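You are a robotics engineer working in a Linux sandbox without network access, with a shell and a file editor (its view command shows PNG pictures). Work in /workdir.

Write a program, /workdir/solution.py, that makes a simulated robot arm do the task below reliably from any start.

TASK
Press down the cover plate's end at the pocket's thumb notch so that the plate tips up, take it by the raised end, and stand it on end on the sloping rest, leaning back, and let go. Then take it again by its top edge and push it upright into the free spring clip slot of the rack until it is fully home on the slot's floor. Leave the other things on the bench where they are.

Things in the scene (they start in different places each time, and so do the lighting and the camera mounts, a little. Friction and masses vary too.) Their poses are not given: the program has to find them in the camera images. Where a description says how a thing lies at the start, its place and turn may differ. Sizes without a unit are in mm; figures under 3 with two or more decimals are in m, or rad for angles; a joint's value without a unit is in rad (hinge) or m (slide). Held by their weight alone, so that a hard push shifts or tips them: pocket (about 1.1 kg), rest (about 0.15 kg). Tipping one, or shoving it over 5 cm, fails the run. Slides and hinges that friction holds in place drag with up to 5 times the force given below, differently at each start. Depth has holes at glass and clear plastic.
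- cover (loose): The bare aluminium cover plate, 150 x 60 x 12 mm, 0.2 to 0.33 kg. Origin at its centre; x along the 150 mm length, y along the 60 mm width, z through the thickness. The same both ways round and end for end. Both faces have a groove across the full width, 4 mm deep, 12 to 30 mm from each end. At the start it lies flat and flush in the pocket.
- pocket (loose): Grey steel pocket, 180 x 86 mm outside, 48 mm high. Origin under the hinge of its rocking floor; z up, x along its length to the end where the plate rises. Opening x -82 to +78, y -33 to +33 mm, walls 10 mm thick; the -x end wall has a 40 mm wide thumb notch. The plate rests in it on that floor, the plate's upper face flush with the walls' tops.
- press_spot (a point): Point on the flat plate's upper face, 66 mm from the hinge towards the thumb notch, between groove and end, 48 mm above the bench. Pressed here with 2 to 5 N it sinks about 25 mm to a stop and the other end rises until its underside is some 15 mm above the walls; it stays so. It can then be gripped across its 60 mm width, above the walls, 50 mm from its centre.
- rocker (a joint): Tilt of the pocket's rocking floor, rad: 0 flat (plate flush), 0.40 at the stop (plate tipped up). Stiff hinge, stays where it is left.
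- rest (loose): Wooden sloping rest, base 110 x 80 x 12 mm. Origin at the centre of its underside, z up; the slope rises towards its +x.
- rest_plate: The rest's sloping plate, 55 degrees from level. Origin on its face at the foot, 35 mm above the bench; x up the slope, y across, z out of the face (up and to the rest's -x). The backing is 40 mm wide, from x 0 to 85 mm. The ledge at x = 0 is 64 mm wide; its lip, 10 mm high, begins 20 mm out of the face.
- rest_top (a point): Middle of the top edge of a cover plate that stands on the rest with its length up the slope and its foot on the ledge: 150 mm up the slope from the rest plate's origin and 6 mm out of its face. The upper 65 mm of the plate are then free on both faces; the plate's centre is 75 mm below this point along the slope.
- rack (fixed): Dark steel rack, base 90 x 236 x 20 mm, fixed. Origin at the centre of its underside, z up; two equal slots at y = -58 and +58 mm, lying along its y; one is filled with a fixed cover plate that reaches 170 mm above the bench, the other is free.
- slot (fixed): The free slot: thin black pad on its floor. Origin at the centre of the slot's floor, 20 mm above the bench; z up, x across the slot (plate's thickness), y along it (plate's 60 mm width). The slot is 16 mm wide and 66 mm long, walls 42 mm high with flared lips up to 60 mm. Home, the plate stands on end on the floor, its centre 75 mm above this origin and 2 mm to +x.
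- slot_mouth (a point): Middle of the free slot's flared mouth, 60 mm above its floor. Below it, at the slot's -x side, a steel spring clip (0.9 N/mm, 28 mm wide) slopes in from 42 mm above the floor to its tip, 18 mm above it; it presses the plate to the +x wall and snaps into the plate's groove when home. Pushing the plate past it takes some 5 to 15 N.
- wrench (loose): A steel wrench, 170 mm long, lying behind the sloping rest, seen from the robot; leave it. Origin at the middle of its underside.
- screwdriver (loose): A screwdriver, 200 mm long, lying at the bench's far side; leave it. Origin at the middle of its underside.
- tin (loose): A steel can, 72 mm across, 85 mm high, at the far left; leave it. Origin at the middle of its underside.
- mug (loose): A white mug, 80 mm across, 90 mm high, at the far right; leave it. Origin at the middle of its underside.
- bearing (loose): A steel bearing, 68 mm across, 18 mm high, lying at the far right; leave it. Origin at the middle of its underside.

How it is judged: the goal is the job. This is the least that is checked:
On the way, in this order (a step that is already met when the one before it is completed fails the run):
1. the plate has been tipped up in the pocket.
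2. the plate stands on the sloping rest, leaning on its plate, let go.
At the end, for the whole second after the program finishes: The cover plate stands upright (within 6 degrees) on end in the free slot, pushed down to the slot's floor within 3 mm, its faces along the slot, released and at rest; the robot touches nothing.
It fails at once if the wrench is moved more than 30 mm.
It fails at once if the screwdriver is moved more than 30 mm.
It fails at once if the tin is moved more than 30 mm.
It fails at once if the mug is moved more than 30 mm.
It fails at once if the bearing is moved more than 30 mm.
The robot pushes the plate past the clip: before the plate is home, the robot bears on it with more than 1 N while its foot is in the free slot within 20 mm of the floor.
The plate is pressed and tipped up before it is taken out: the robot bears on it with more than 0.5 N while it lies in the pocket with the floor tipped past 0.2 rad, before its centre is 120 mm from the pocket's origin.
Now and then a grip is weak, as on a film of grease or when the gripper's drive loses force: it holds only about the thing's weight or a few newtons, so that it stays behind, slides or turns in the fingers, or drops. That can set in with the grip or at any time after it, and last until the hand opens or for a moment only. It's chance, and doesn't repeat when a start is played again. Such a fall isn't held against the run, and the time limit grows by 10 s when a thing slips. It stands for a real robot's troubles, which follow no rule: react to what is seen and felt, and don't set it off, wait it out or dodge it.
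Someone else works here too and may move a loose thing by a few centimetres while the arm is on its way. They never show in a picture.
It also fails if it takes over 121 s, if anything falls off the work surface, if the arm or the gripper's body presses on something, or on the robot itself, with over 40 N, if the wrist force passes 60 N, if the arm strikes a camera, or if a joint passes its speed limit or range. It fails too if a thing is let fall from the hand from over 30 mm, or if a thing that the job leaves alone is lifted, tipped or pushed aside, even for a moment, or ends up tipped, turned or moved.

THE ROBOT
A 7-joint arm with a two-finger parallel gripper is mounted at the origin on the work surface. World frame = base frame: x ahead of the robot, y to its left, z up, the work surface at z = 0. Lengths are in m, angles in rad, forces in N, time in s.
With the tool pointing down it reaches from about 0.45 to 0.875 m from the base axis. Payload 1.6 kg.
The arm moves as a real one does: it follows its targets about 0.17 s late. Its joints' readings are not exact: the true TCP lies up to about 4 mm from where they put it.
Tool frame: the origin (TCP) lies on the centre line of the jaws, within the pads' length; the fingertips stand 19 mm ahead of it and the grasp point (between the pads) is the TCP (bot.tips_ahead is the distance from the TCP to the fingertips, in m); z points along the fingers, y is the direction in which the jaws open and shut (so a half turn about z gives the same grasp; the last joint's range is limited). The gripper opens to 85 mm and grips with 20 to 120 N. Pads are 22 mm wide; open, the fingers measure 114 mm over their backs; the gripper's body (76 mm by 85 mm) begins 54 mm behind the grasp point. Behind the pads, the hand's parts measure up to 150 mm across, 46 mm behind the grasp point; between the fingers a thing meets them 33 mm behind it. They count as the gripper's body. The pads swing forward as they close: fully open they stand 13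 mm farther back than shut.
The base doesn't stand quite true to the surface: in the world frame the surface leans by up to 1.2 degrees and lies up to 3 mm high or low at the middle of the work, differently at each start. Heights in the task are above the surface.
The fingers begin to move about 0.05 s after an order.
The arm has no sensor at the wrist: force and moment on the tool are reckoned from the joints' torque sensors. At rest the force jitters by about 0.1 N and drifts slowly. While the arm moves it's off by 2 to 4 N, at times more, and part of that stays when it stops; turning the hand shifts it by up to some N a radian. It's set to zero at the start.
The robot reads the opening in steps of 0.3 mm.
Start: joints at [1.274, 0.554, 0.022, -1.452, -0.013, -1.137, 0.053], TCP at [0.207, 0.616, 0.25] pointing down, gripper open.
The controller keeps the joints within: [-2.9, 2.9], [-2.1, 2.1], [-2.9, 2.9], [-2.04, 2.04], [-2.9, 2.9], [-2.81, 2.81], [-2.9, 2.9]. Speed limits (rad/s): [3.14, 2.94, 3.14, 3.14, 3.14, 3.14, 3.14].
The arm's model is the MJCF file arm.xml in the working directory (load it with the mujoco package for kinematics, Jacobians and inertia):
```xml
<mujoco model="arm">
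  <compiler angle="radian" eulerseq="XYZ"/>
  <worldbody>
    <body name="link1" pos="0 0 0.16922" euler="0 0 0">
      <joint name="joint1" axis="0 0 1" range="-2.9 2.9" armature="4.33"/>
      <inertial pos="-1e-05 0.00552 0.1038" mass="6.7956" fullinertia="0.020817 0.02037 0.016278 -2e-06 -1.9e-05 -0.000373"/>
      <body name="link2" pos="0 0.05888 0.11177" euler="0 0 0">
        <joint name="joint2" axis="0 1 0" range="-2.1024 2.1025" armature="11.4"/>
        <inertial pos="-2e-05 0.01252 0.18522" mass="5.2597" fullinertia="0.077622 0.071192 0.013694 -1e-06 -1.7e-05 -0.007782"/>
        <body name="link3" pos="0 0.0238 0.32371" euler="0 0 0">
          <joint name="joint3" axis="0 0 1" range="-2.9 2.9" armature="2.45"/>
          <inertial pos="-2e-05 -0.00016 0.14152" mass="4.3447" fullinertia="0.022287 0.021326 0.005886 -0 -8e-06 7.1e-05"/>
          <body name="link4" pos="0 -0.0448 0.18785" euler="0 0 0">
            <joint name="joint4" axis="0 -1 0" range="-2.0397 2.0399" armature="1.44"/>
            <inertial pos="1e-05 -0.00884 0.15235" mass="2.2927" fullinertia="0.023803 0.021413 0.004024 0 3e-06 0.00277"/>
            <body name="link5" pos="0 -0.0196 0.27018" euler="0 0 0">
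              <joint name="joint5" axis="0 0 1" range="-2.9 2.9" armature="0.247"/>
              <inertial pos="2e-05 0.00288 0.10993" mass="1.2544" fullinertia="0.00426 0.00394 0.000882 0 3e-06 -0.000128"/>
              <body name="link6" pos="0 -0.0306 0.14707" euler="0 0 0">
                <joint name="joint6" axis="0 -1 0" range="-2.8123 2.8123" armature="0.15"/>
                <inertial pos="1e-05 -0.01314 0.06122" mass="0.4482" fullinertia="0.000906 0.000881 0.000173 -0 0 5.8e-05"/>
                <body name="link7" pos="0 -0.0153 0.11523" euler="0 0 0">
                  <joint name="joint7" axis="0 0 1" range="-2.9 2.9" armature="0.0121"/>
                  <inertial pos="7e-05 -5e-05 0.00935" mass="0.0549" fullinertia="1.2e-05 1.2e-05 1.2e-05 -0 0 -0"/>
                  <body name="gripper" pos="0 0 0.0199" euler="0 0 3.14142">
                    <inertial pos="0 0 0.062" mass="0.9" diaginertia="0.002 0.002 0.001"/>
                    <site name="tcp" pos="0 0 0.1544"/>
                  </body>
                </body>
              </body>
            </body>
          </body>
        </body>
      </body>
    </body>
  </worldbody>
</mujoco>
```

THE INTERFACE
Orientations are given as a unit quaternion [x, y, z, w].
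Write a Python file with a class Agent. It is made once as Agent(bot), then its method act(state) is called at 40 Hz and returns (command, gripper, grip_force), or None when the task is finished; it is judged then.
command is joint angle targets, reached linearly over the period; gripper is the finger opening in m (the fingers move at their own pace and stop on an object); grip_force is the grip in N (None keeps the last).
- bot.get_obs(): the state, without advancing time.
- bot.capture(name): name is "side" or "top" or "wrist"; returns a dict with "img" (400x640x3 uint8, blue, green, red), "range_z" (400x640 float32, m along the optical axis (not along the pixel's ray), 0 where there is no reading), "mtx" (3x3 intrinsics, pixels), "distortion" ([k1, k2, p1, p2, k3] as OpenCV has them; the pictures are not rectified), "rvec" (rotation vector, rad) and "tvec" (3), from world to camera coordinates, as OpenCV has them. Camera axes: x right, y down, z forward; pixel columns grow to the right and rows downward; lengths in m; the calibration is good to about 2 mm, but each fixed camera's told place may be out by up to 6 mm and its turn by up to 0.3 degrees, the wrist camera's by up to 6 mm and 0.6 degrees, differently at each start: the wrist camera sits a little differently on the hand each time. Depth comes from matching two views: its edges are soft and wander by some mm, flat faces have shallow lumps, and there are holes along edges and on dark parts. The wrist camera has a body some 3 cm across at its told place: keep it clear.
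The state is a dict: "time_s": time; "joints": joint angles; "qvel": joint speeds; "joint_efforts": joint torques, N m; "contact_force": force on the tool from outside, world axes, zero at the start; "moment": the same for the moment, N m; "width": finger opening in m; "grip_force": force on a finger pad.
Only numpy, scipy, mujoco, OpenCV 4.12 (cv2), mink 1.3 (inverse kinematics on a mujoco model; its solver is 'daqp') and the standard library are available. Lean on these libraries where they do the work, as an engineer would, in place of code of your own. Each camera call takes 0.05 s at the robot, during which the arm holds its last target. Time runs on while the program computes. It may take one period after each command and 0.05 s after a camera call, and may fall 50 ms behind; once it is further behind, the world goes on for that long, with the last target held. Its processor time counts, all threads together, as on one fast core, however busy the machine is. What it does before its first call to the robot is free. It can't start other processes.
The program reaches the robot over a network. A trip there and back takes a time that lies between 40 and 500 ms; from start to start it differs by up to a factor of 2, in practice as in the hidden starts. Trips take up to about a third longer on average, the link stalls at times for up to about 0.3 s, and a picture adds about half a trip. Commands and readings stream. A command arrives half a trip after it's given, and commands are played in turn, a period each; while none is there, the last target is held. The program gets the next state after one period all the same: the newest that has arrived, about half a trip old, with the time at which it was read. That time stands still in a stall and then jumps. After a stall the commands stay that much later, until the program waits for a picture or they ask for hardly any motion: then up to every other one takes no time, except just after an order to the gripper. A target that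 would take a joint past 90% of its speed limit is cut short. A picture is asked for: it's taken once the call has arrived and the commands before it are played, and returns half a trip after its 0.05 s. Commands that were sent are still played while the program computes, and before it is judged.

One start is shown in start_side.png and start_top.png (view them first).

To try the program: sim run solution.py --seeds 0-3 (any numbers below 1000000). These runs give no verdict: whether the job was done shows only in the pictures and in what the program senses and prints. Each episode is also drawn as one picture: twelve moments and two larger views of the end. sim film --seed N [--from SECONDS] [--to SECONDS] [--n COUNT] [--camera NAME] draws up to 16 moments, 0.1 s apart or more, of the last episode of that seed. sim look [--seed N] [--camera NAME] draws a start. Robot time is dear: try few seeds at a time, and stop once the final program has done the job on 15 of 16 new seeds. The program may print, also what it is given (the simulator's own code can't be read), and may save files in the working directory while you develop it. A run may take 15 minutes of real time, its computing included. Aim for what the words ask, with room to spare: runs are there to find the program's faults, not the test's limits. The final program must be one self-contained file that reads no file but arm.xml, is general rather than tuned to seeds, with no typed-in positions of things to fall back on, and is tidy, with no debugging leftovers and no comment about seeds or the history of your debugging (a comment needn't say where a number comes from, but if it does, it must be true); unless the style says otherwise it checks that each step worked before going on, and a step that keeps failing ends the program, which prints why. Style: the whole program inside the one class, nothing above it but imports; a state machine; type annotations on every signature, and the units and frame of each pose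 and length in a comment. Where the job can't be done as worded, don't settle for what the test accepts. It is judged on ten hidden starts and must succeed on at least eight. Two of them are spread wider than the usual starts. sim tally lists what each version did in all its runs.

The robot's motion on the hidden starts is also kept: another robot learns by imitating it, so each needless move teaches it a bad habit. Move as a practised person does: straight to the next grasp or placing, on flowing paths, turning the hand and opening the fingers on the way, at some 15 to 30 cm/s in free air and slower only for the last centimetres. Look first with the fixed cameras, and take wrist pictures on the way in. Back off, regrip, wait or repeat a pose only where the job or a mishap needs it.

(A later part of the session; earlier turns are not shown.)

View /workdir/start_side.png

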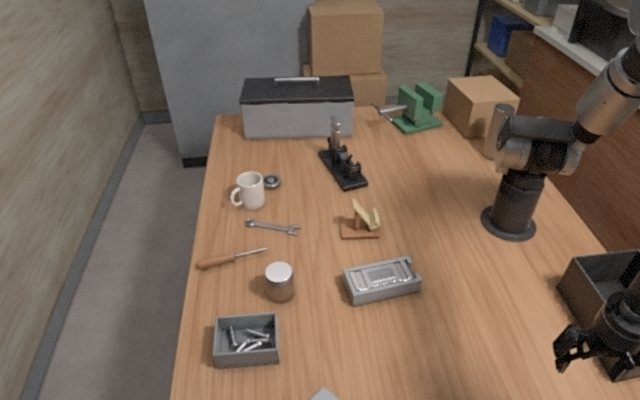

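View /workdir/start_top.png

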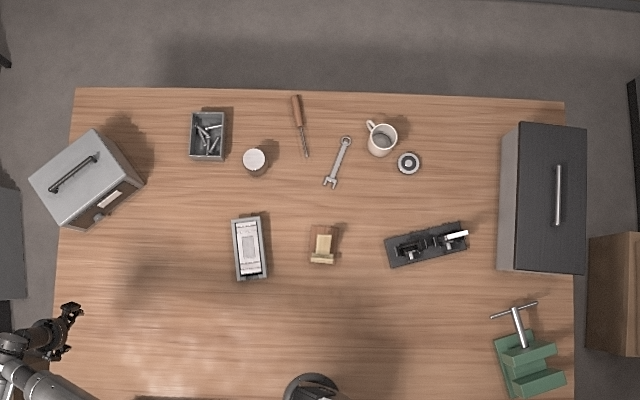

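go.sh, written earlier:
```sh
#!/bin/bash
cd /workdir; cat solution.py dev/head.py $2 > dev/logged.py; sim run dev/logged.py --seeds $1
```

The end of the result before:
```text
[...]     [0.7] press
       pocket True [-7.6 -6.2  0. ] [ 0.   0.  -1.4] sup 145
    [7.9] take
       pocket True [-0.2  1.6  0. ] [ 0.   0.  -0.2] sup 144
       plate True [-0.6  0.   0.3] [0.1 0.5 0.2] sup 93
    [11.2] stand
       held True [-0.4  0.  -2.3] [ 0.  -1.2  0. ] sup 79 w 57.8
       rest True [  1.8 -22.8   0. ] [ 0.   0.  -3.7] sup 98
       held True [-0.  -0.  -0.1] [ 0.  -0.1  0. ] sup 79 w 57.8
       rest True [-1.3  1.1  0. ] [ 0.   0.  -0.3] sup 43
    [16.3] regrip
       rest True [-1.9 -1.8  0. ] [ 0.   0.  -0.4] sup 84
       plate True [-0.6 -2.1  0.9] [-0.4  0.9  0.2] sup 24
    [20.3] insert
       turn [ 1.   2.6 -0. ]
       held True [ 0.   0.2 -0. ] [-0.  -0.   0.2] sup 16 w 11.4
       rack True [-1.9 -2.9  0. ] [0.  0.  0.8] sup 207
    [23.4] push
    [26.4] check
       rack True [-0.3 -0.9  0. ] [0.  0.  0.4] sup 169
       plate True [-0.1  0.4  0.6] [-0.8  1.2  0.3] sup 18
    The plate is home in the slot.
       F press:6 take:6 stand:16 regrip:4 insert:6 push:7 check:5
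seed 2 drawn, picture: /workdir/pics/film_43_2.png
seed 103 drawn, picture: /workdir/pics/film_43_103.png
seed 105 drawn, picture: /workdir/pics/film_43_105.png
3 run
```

```bash
cd /workdir && cat > dev/t7.py <<'E'
from sc import *
ims=[]
for i in map(int,sys.argv[1:]):
    L,V=load(i);k=[j for j,v in enumerate(V) if v['state']=='stand'][1];a=restore(V,k);ref=V[k]['items'][-1][1]
    ims.append(overlay(a,[('rest',ref)],2)[200:,340:940]);o=[]
    for n in range(12):
        a.poses['rest']=ref@a._pose((.03*np.cos(n),.03*np.sin(n),0) if n>2 else (0,0,0));ok=a._relocate('rest');E=np.linalg.inv(ref)@a.poses['rest'];o.append([ok,*E[:2,3]*1e3,np.degrees(np.arctan2(E[1,0],E[0,0])),a._support('rest',a.poses['rest'][None])[0]*1e4])
    print(i);print(np.array(o).T.round(1))
cv2.imwrite('pics/a.png',np.hstack(ims))
E
python dev/t7.py 13639 90163 34922
```

View /workdir/pics/a.png

```text
13639
[[ 1.   1.   1.   1.   1.   1.   1.   1.   1.   1.   1.   1. ]
 [ 0.8  0.7  0.8  0.8  0.7  0.7  0.7  0.8  0.7  0.7  0.7  0.8]
 [ 0.6  0.4  0.1  0.4  0.4  0.6 -0.1  0.2  0.5  0.3  0.3  0.3]
 [ 0.4  1.   1.7  0.   0.8  0.2  0.4  0.8  0.9  0.7 -0.1  0.2]
 [60.8 61.  61.5 61.  60.8 61.  61.  60.8 61.2 60.8 61.  60.8]]
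90163
[[ 1.   1.   1.   1.   1.   1.   1.   1.   1.   1.   1.   1. ]
 [ 1.1  0.8  0.6 -0.1  0.5  0.9  1.  -0.   1.   0.3  1.1  0.2]
 [ 0.4  0.8  0.1 -0.5  0.7 -0.  -0.1 -0.1  0.2  0.2  0.   0.7]
 [-2.6 -3.5 -2.5 -1.2 -2.5 -2.8 -2.7 -1.9 -2.9 -1.5 -2.7 -4.1]
 [83.  84.5 84.8 92.  87.  82.2 82.2 91.5 81.5 89.2 82.2 90.2]]
34922
[[ 1.   1.   1.   1.   1.   1.   1.   1.   1.   1.   1.   1. ]
 [-1.  -1.1 -1.  -1.  -1.  -0.9 -1.  -1.  -1.1 -1.  -1.  -0.9]
 [-0.1 -0.4  0.   0.2  0.2 -0.9 -0.2 -0.6 -1.  -0.2 -0.5 -0.1]
 [ 0.  -0.2  0.1 -0.4 -0.3  0.3  0.  -0.1  0.  -0.1 -0.1 -0.2]
 [43.  43.  43.  43.  43.  42.5 42.8 42.5 42.8 42.8 42.5 43. ]]
```

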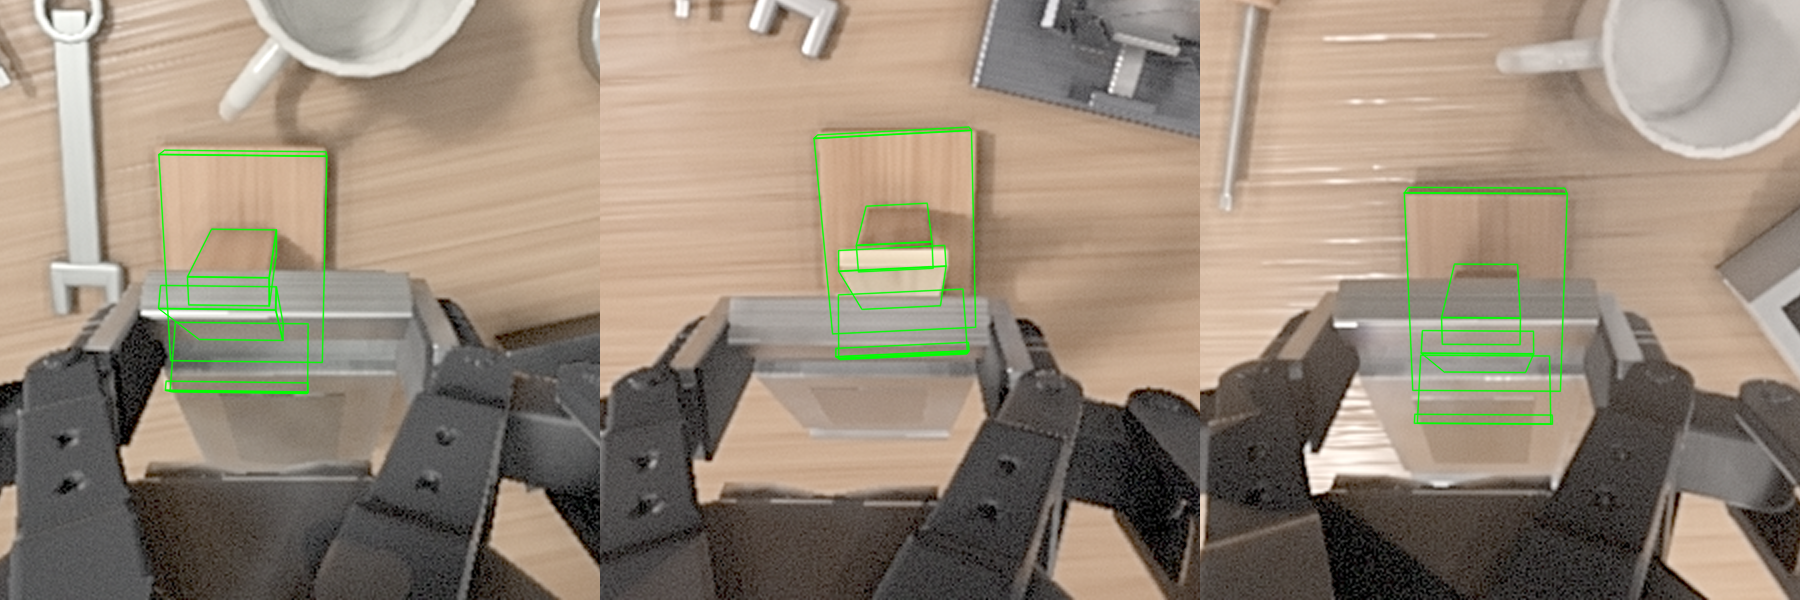

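```bash
cd /workdir && cat > dev/near.py <<'E'
_c=Base._carry
def _carry(s,l,h,n):
    r=yield from _c(s,l,h,n)
    if n=='rest' and s.id!=9984 and not hasattr(s,'did'):
        s.did=1; s.poses['rest']=s.poses['rest']@s._pose((0.03,0.005,0))
    return r
Base._carry=_carry
E
dev/go.sh 0,14 "dev/f1.py dev/fault.py dev/near.py"
```

```text
seed 0: ran (51.36 s, 1.23 s of it while the program computed)
  peaks (forces smoothed over 0.04 s; joint_speed as a share of its limit): {'wrist_N': 29.28, 'joint_speed': 0.55}
  printed:
    [0.0] survey
    ID 9984 shift [ 2.9 -2.6  3.1]
       pocket [601. 159.] -36 miss 0.20
       rest [670.1 -16. ] 19 miss 0.12
       rack [ 441.4 -265.6] 7 miss 0.28
    [0.9] press
       pocket True [-2.2  4.4  0. ] [ 0.   0.  -1.1] sup 91
    [5.9] take
       pocket True [0.4 0.3 0. ] [ 0.   0.  -0.3] sup 147
       plate True [-0.   0.4  0.4] [0.  1.4 0.1] sup 93
    [9.3] stand
       FAULT ('stand', 1.1, 0.3, 0.068) 10.4417
    11.5 s: the plate slipped out of the fingers; going to 'find'
    [11.5] find
       pocket True [1.8 0.7 0. ] [0.  0.  0.5] sup 176
       rest True [ 10.3 -32.5   0. ] [ 0.   0.  13.4] sup 92
       rack False [-0. -0.  0.] [ 0.  0. -0.] sup 18
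       seek wrist True [575.1  35.9   6.2] [0.0, 0.0, 1.0]
    [12.7] take
       pocket True [ 0.5 -1.7  0. ] [ 0.   0.  -0.1] sup 55
       rest True [-2.8 -0.8  0. ] [ 0.   0.  -0.7] sup 16
       rack False [-0. -0.  0.] [ 0.  0. -0.] sup 3
       plate True [-20.9 -16.3   0.1] [0.  0.  5.8] sup 94
    [17.8] stand
       held True [  1.4   0.  -14.2] [ -0. -11.  -0.] sup 68 w 55.2
       rest True [3.1 1.6 0. ] [0.  0.  1.8] sup 99
       held True [-0.  -0.  -1.3] [ 0.  -1.1  0. ] sup 71 w 55.2
       rest True [0.4 2.4 0. ] [ 0.   0.  -0.8] sup 24
    [24.6] regrip
       rest True [-14.9  -2.2   0. ] [ 0.   0.  -0.2] sup 80
       plate True [ 2.2 -1.  10.7] [0.1 6.9 0. ] sup 61
    27.3 s: the plate is not seen standing on the rest; going to 'find'
    [27.3] find
       pocket True [-0.2  1.4  0. ] [ 0.   0.  -0.1] sup 50
       rest True [-0.1  0.1  0. ] [0.  0.  0.1] sup 77
       rack True [1.3 2.4 0. ] [0.  0.  0.5] sup 271
       seek wrist True [690.3 -41.1 107.6] [0.75, 0.0, 0.66]
    [29.4] take
       pocket True [-0.7  1.2  0. ] [0. 0. 0.] sup 167
       rest False [-0. -0.  0.] [ 0.  0. -0.] sup 4
       rack False [0. 0. 0.] [ 0.  0. -0.] sup 0
       plate True [ 17.9   9.1 -21.2] [-0.1  0.   5.9] sup 93
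    [33.6] stand
       held True [-0.7  0.  -0.8] [-0.  -0.2 -0. ] sup 82 w 58.3
       rest True [ 3.1 -1.3  0. ] [ 0.   0.  -0.3] sup 97
       held True [ 0. -0. -0.] [-0.  0. -0.] sup 82 w 58.3
       rest True [0.1 2.4 0. ] [0.  0.  0.4] sup 32
    [38.5] regrip
       rest True [-3.  -1.2  0. ] [ 0.   0.  -0.1] sup 86
       plate True [ 0.  -1.6  0.7] [-0.2  0.7  0. ] sup 19
    [42.9] insert
       turn [-5.1  1.2  0. ]
       held True [0.2 0.3 0. ] [ 0.  -0.  -0.1] sup 18 w 11.4
       rack True [ 1.6 -2.8  0. ] [0.  0.  0.1] sup 197
    [45.5] push
    [48.5] check
       rack True [-0.6 -0.5  0. ] [0.  0.  0.2] sup 171
       plate True [0.5 0.1 4.8] [3.4 3.9 0.2] sup 11
    The plate is home in the slot.
       F press:10 take:9 stand:14 find:3 take:12 stand:46 regrip:10 find:3 take:11 stand:14 regrip:9 insert:7 push:9 check:3
seed 14: ran (31.47 s, 0.35 s of it while the program computed)
  peaks (forces smoothed over 0.04 s; joint_speed as a share of its limit): {'wrist_N': 12.5, 'joint_speed': 0.57}
  printed:
    [0.0] survey
    ID 37524 shift [ 2.5 -2.1  2.1]
       pocket [ 504.3 -384.6] -9 miss 0.18
       rest [462.9 129.9] 6 miss 0.09
       rack [423.4 348.7] 8 miss 0.29
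    [1.0] press
       pocket True [-5.8 -2.4  0. ] [ 0.   0.  -0.8] sup 134
    [8.5] take
       pocket True [-0.5  0.4  0. ] [ 0.   0.  -0.1] sup 141
       plate True [-0.5 -0.1  0.6] [-0.   0.5  0.3] sup 76
    [12.2] stand
       held True [-0.7 -0.   0. ] [ 0.   0.3 -0. ] sup 6 w 57.8
       rest True [-0.4 -4.6  0. ] [ 0.   0.  -0.3] sup 114
       held True [  0.3   0.  -10.5] [-0.  -8.7 -0. ] sup -38 w 57.8
       rest True [-19.9  -3.    0. ] [ 0.  0. -0.] sup 74
    [18.9] regrip
       rest True [ 2.7 -1.8  0. ] [0.  0.  0.8] sup 84
       plate True [ 3.5 -1.1 -3.6] [-0.   1.9 -0. ] sup 32
    [23.0] insert
       turn [-2.  -0.3 -0. ]
       held True [-0.1  0.5  0. ] [0. 0. 0.] sup 18 w 11.4
       rack True [ 0.2 -5.3  0. ] [ 0.   0.  -1.4] sup 207
    [25.5] push
    [28.5] check
       rack True [-0.  -0.7  0. ] [ 0.   0.  -0.3] sup 167
       plate True [0.5 0.  1.6] [0.2 1.5 0.2] sup 18
    The plate is home in the slot.
       F press:9 take:7 stand:7 regrip:4 insert:7 push:15 check:4
seed 0 drawn, picture: /workdir/pics/film_45_0.png
seed 14 drawn, picture: /workdir/pics/film_45_14.png
2 run
```

```bash
cd /workdir && python - <<'E'
import sys; sys.path.insert(0,'dev')
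from sc import *
ims=[]
for i in (9984,37524):
    L,V=load(i);print([(k,v['state']) for k,v in enumerate(V)])
    ks=[5,6,7,len(V)-1] if i==9984 else [3,4,5,len(V)-1]
    if i==9984: ks=[k for k,v in enumerate(V) if v['state']=='stand'][-4:-2]+[[k for k,v in enumerate(V) if v['state']=='regrip'][0],len(V)-1]
    a=Agent(Bot());r=[]
    for k in ks:
        a.view=V[k];r.append(cv2.resize(overlay(a,V[k]['items'],2)[100:,340:940],None,fx=.8,fy=.8,interpolation=cv2.INTER_AREA))
        T=np.linalg.inv(V[k]['poses']['rest'])@V[k]['tool'];print(k,T[:3,3].round(3),T[:3,2].round(2),np.degrees(np.arccos(-V[k]['held'][2,0])).round())
    ims.append(np.hstack(r))
cv2.imwrite('pics/b.png',np.vstack(ims))
E
sim film --seed 0 --from 21 --to 25.5 --n 16 --camera side
```

View /workdir/pics/b.png

```text
[(0, 'survey'), (1, 'press'), (2, 'take'), (3, 'stand'), (4, 'find'), (5, 'take'), (6, 'stand'), (7, 'stand'), (8, 'regrip'), (9, 'find'), (10, 'take'), (11, 'stand'), (12, 'stand'), (13, 'regrip'), (14, 'insert'), (15, 'check')]
6 [-0.03   0.032  0.237] [ 0.  0. -1.] 75.0
7 [0.052 0.001 0.17 ] [ 0.1  0.  -1. ] 64.0
8 [ 0.061 -0.002  0.196] [-0.57 -0.01 -0.82] 63.0
15 [-0.286 -0.003  0.221] [ 0. -0. -1.] 0.0
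[(0, 'survey'), (1, 'press'), (2, 'take'), (3, 'stand'), (4, 'stand'), (5, 'regrip'), (6, 'insert'), (7, 'check')]
3 [ 0.006 -0.029  0.235] [-0.17 -0.01 -0.99] 35.0
4 [ 0.045 -0.001  0.185] [-0.17 -0.   -0.99] 35.0
5 [ 0.063 -0.002  0.2  ] [-0.58  0.   -0.82] 27.0
7 [-0.027  0.278  0.221] [ 0.  0. -1.] 0.0
picture: /workdir/pics/part_8_0.png
```

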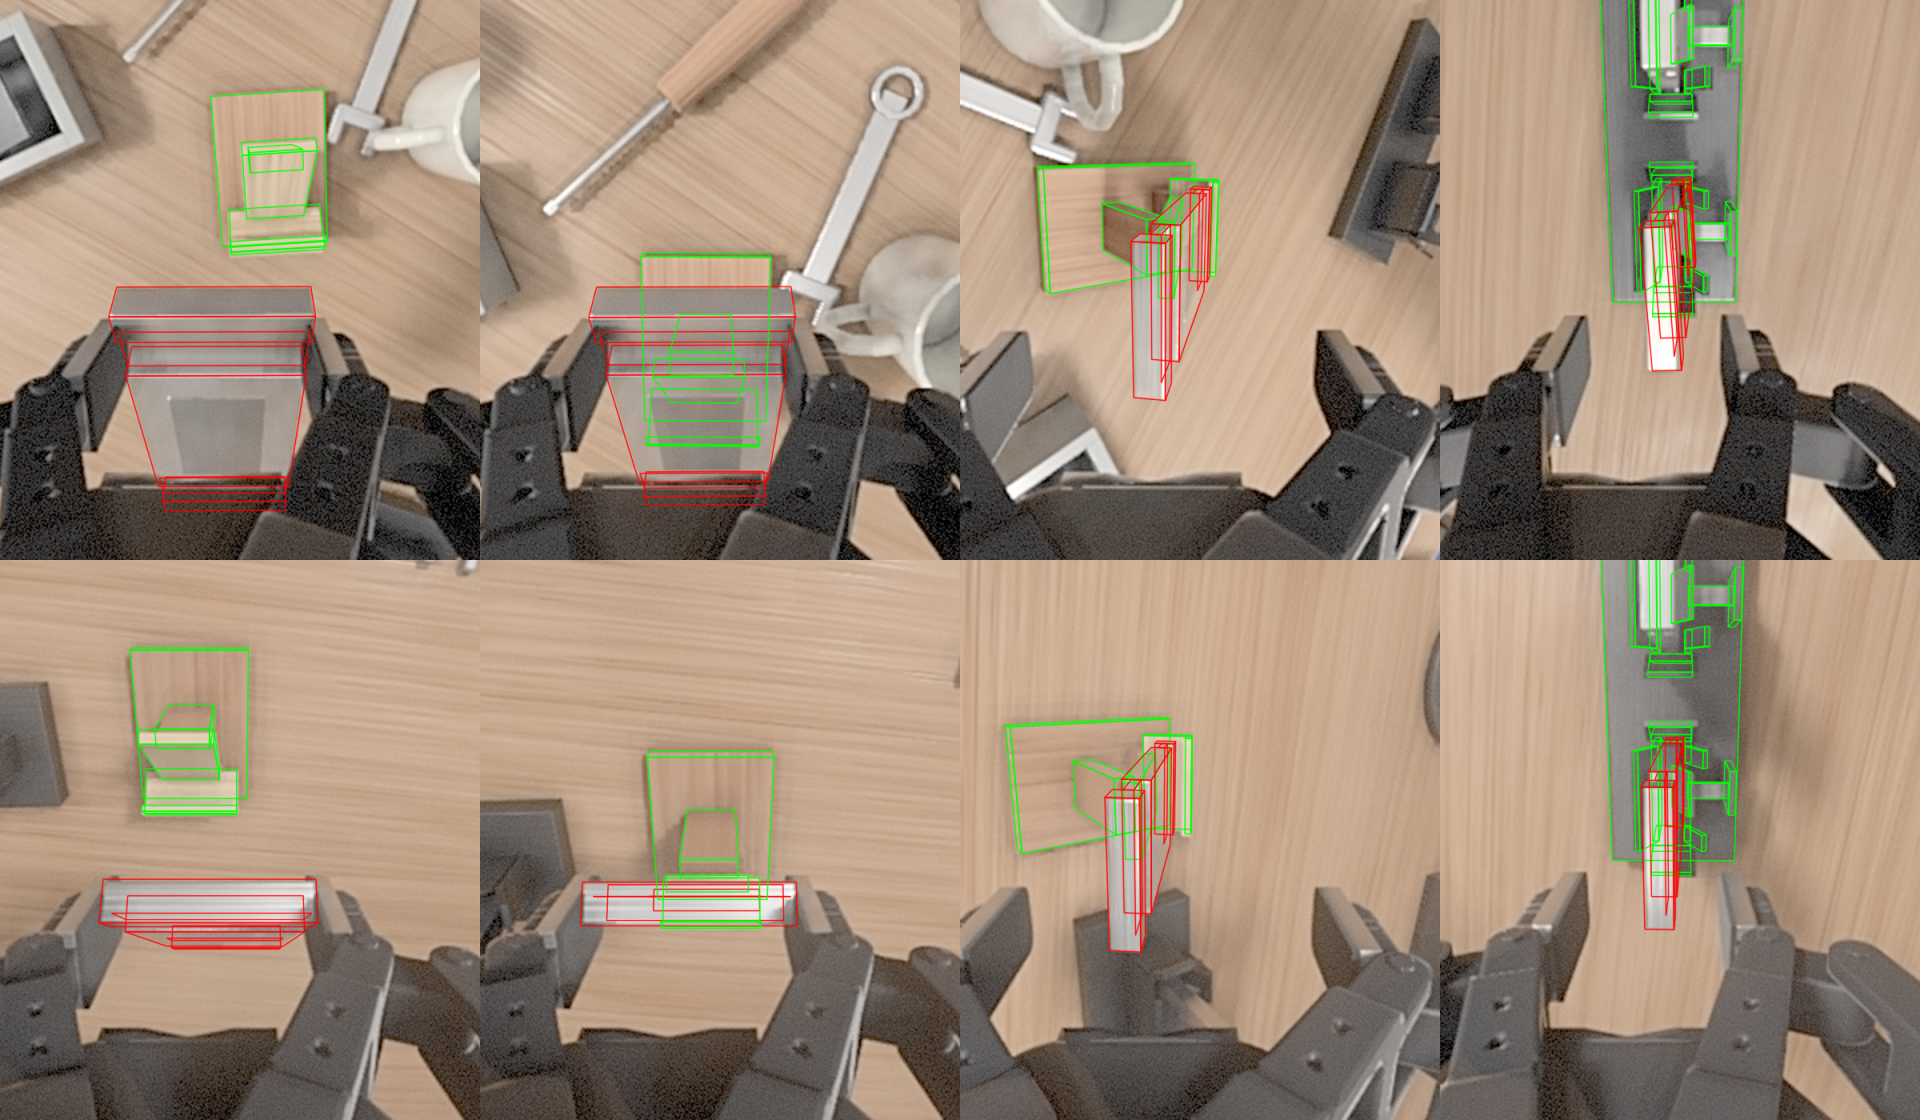

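```bash
cd /workdir && python - <<'E'
import sys; sys.path.insert(0,'dev')
from sc import *
L,V=load(37524);r=[];s=[]
for k in (3,4):
    r.append(cv2.resize(V[k]['shot']['img'][200:330,230:420],None,fx=4.7,fy=4.7,interpolation=cv2.INTER_CUBIC)[:600,:890])
    a=restore(V,k);T=a.view['tool'];Q=a._into(T,a.view['raised']);Q=Q[abs(Q[:,1])<.025];S=a._out_of(np.linalg.inv(T)@V[k]['items'][0][1],a.skins['plate']);S=S[abs(S[:,1])<.025]
    im=scat(np.vstack([S,Q]),(2,0),(-40,180,-100,50),4,np.array([(0,0,255)]*len(S)+[(0,0,0)]*len(Q)));s.append(cv2.resize(im,(890,600)))
cv2.imwrite('pics/a.png',np.vstack([np.hstack(r),np.hstack(s)]))
for l in L:
    if 11<l['time_s']<19 and int(l['time_s']*40)%6==0: print(round(l['time_s'],2),round(l['width']*1e3,1),round(l['grip_force']),np.round(l['contact_force'],1))
E
python dev/tr.py 9984 22 24.8 rest
```

View /workdir/pics/a.png

View /workdir/pics/part_8_0.png

```text
11.11 84.9 0 [-1.   1.1 -0.9]
11.27 84.9 0 [ 0.1  1.7 -0.3]
11.41 84.9 0 [ 0.6  2.5 -0.8]
11.57 84.9 0 [-0.1 -0.   0.5]
11.72 84.9 0 [ 0.4  1.1 -0.5]
11.87 84.9 0 [-0.4  1.3 -1.3]
12.02 78.4 0 [-0.4  1.  -1.6]
12.17 58.1 88 [2.7 1.3 3.3]
12.32 58.1 85 [ 1.4  1.8 -1. ]
12.47 58.1 85 [ 1.6  1.8 -1. ]
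12.62 58.1 85 [ 1.6  1.8 -1. ]
12.77 58.1 85 [ 1.9  1.4 -1.4]
12.92 58.1 86 [-2.   3.1 -3.9]
13.07 58.1 86 [-0.5  4.1 -5.9]
13.21 58.1 86 [-1.2  1.4 -2.8]
13.36 58.1 85 [-1.5  1.8 -3.3]
13.52 58.1 85 [-1.7 -0.2 -2.3]
13.67 58.1 86 [ 2.2  0.5 -3.3]
13.82 58.1 86 [-0.8  1.1 -3.8]
13.97 58.1 86 [-1.   0.1 -2.9]
14.12 57.8 86 [-0.5  1.6 -3.1]
14.26 57.8 86 [-1.6  0.6 -3.8]
14.42 57.8 86 [ 1.1  0.5 -4.1]
14.57 57.8 86 [-0.3 -1.  -3.6]
14.72 57.8 86 [-0.5  0.7 -3.1]
14.86 57.8 86 [-0.2  0.6 -2.9]
15.02 57.8 86 [-1.5  0.3 -2.9]
15.77 57.8 90 [-0.2 -0.8 -2. ]
15.92 57.8 90 [-0.8  0.  -2.2]
16.07 57.8 90 [-1.1  0.4 -2.3]
16.21 57.8 90 [-0.7  0.3 -2.1]
16.37 57.8 90 [-1.9 -0.4 -2.2]
16.52 57.8 90 [-2.2  0.  -2.7]
17.26 57.8 90 [-0.7  1.4 -2.2]
17.42 57.8 90 [-0.6  1.3 -1.5]
17.57 57.8 90 [-0.4  1.  -1.2]
17.72 57.8 90 [-0.9  1.4 -1.5]
17.86 57.8 90 [-1.   0.9 -2.7]
18.02 57.8 90 [ 0.2  0.7 -2.4]
18.17 57.8 90 [ 0.2  0.3 -3. ]
18.31 57.8 90 [-1.2  0.6 -3.3]
18.47 57.8 90 [ 0.9 -0.2 -3.2]
18.62 57.8 91 [ 2.4  0.8 -0.7]
18.77 57.8 91 [1.6 0.  0.6]
18.91 70.6 0 [ 0.7  0.4 -0.3]
22.01 [ 26.3   9.7 193.8] [-32.3  29.1 240.1] [ 3.0 -1.3 -4.7] 55.2 87 [0.0, -1.38, 0.06, -1.03]
22.06 [ 35.5   6.6 186.5] [-32.0  28.9 240.1] [ 2.6 -1.4 -4.1] 55.2 87 [0.0, -1.36, 0.07, -1.02]
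22.11 [ 43.3   4.0 180.3] [-30.9  28.1 239.6] [ 1.2 -1.7 -4.3] 55.2 87 [0.0, -1.35, 0.07, -1.01]
22.16 [ 49.2   2.1 175.7] [-28.3  26.6 238.0] [ 0.4 -3.1 -3.4] 55.2 87 [0.0, -1.34, 0.08, -1.0]
22.21 [ 52.9   0.9 172.7] [-23.9  24.8 235.0] [ 1.0 -1.4 -3.6] 55.2 87 [0.0, -1.33, 0.08, -1.0]
22.25 [ 54.8   0.3 171.3] [-19.0  22.8 231.2] [-0.8 -1.9 -3.0] 55.2 87 [0.0, -1.32, 0.08, -0.99]
22.31 [ 55.4   0.0 170.7] [-10.2  19.8 224.0] [ 1.5 -3.4 -2.2] 55.2 87 [0.0, -1.32, 0.08, -0.99]
22.36 [ 55.5   0.0 170.6] [ -1.5  16.9 216.5] [ 1.6 -1.5 -1.0] 55.2 87 [0.0, -1.32, 0.08, -0.99]
22.41 [ 55.5   0.0 170.6] [  7.8  13.9 208.3] [ 2.7 -4.5 -3.3] 55.2 87 [0.0, -1.32, 0.08, -0.99]
22.46 [ 55.5   0.2 170.7] [ 17.1  11.1 200.1] [ 1.7 -3.4 -2.2] 55.2 87 [0.0, -1.32, 0.08, -0.99]
23.02 [ 55.4   0.2 170.8] [ 55.3   0.2 171.3] [ 1.7 -3.1 -2.3] 55.2 87 [0.0, -1.33, 0.09, -0.99]
23.07 [ 55.1   0.3 171.3] [ 55.4   0.2 171.3] [ 1.5 -3.7 -2.3] 55.2 87 [0.0, -1.33, 0.09, -0.98]
23.12 [ 54.2   0.3 172.4] [ 55.5   0.2 171.3] [ 1.3 -3.5 -2.1] 55.2 87 [0.0, -1.35, 0.11, -0.96]
23.18 [ 52.7   0.5 174.3] [ 55.5   0.2 171.3] [ 1.4 -3.3 -2.7] 55.2 87 [0.0, -1.38, 0.14, -0.92]
23.23 [ 50.5   0.7 177.1] [ 55.6   0.2 171.4] [ 1.3 -2.9 -2.4] 55.2 87 [0.0, -1.42, 0.19, -0.86]
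23.27 [ 47.7   1.0 180.2] [ 55.6   0.2 171.4] [ 1.4 -3.0 -2.7] 55.2 87 [0.0, -1.47, 0.26, -0.79]
23.32 [ 44.8   1.3 182.9] [ 55.6   0.2 171.4] [ 1.4 -3.0 -2.6] 55.2 87 [0.0, -1.52, 0.35, -0.73]
23.38 [ 41.9   1.5 184.2] [ 55.6   0.2 171.4] [ 1.3 -2.9 -2.6] 55.2 87 [0.0, -1.55, 0.44, -0.68]
23.43 [ 39.5   1.7 183.9] [ 55.8   0.2 171.4] [ 1.2 -3.1 -2.5] 55.2 87 [0.0, -1.58, 0.51, -0.65]
23.48 [ 37.4   1.8 182.1] [ 56.6   0.2 171.2] [ 1.9 -3.0 -2.0] 55.2 87 [0.0, -1.6, 0.56, -0.63]
23.52 [ 35.9   1.9 179.5] [ 57.2   1.0 170.6] [ 2.2 -3.4 -2.0] 55.2 87 [0.0, -1.61, 0.59, -0.62]
23.57 [ 34.6   1.9 176.7] [ 57.0   1.9 170.0] [ 1.7 -5.3 -3.2] 55.2 87 [0.0, -1.61, 0.6, -0.61]
23.62 [ 33.6   2.0 174.3] [ 56.2   2.9 170.2] [ 0.8 -4.5 -4.4] 55.2 87 [0.0, -1.62, 0.61, -0.61]
23.68 [ 32.8   2.0 172.2] [ 55.0   3.9 171.5] [ 0.7 -3.4 -2.0] 55.2 87 [0.0, -1.62, 0.61, -0.61]
23.73 [ 32.2   2.0 170.3] [ 53.1   4.9 174.2] [ 2.0 -4.4 -2.9] 55.2 87 [-0.0, -1.62, 0.61, -0.6]
23.77 [ 31.9   2.0 168.5] [ 50.5   5.5 177.6] [ 1.3 -3.3 -2.1] 55.2 87 [-0.0, -1.62, 0.61, -0.6]
23.82 [ 31.9   2.0 167.0] [ 47.5   5.6 181.0] [ 2.3 -2.9 -1.8] 55.2 87 [-0.0, -1.62, 0.6, -0.6]
23.88 [ 32.0   2.0 165.8] [ 44.4   5.1 183.3] [ 0.7 -3.2 -0.0] 55.2 88 [-0.0, -1.62, 0.59, -0.6]
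23.93 [ 32.2   2.0 165.1] [ 41.6   4.3 183.9] [ 1.7 -2.7 -0.7] 55.2 88 [-0.0, -1.62, 0.59, -0.61]
23.98 [ 32.3   2.0 164.8] [ 39.2   3.6 182.8] [ 0.1 -2.2 -1.7] 55.2 89 [-0.0, -1.62, 0.59, -0.61]
24.02 [ 32.4   2.0 164.7] [ 37.3   3.2 180.5] [ 2.5 -4.1 -1.5] 55.2 89 [-0.0, -1.62, 0.58, -0.61]
24.07 [ 32.4   2.0 164.7] [ 35.9   3.0 178.1] [ 2.0 -4.9 -2.9] 55.2 89 [-0.0, -1.62, 0.58, -0.61]
24.12 [ 32.4   2.0 164.7] [ 35.0   3.0 175.9] [ 2.1 -4.1 -0.6] 55.2 89 [-0.0, -1.62, 0.58, -0.61]
24.18 [ 32.4   2.0 164.7] [ 34.4   3.0 173.8] [ 1.7 -4.5  0.5] 55.2 89 [-0.0, -1.62, 0.58, -0.61]
24.23 [ 32.4   2.0 164.7] [ 34.1   2.9 171.7] [ 3.3 -4.9  1.7] 55.2 89 [-0.0, -1.62, 0.58, -0.61]
24.27 [ 32.4   2.0 164.7] [ 33.9   2.7 169.9] [ 2.9 -4.9  1.1] 55.2 90 [-0.0, -1.62, 0.58, -0.61]
24.32 [ 32.4   2.0 164.7] [ 33.3   2.4 168.0] [ 1.1 -5.3  2.8] 55.2 90 [-0.0, -1.62, 0.58, -0.61]
24.38 [ 32.4   2.0 164.7] [ 32.6   2.1 166.3] [ 2.3 -5.9  2.9] 55.2 90 [-0.0, -1.62, 0.58, -0.61]
24.42 [ 32.4   2.0 164.7] [ 32.2   2.1 165.3] [ 1.1 -5.0  2.6] 55.2 90 [-0.0, -1.62, 0.58, -0.61]
24.48 [ 32.4   2.0 164.7] [ 32.2   2.1 164.7] [ 0.9 -4.1  3.9] 55.2 90 [-0.0, -1.62, 0.58, -0.61]
24.52 [ 32.4   2.0 164.7] [ 32.3   2.0 164.7] [ 0.8 -3.2  3.7] 55.2 90 [-0.0, -1.62, 0.58, -0.61]
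24.57 [ 32.4   2.0 164.7] [ 32.3   2.0 164.7] [ 1.2 -3.0  3.6] 55.2 90 [-0.0, -1.62, 0.58, -0.61]
24.62 [ 32.4   2.0 164.7] [ 32.1   2.0 164.6] [ 0.1 -2.8  1.6] 58.9 14 [-0.0, -1.62, 0.58, -0.61]
24.68 [ 32.4   2.0 164.7] [ 32.1   1.7 164.7] [ 0.0 -2.7  4.4] 67.2 0 [-0.0, -1.62, 0.58, -0.61]
24.72 [ 32.4   2.0 165.1] [ 32.2   1.6 164.8] [-0.3 -2.5  4.3] 72.9 0 [-0.0, -1.62, 0.58, -0.61]
24.77 [ 32.6   2.0 166.1] [ 32.2   1.6 164.9] [-0.3 -2.1  4.3] 80.7 0 [-0.0, -1.61, 0.58, -0.61]
```

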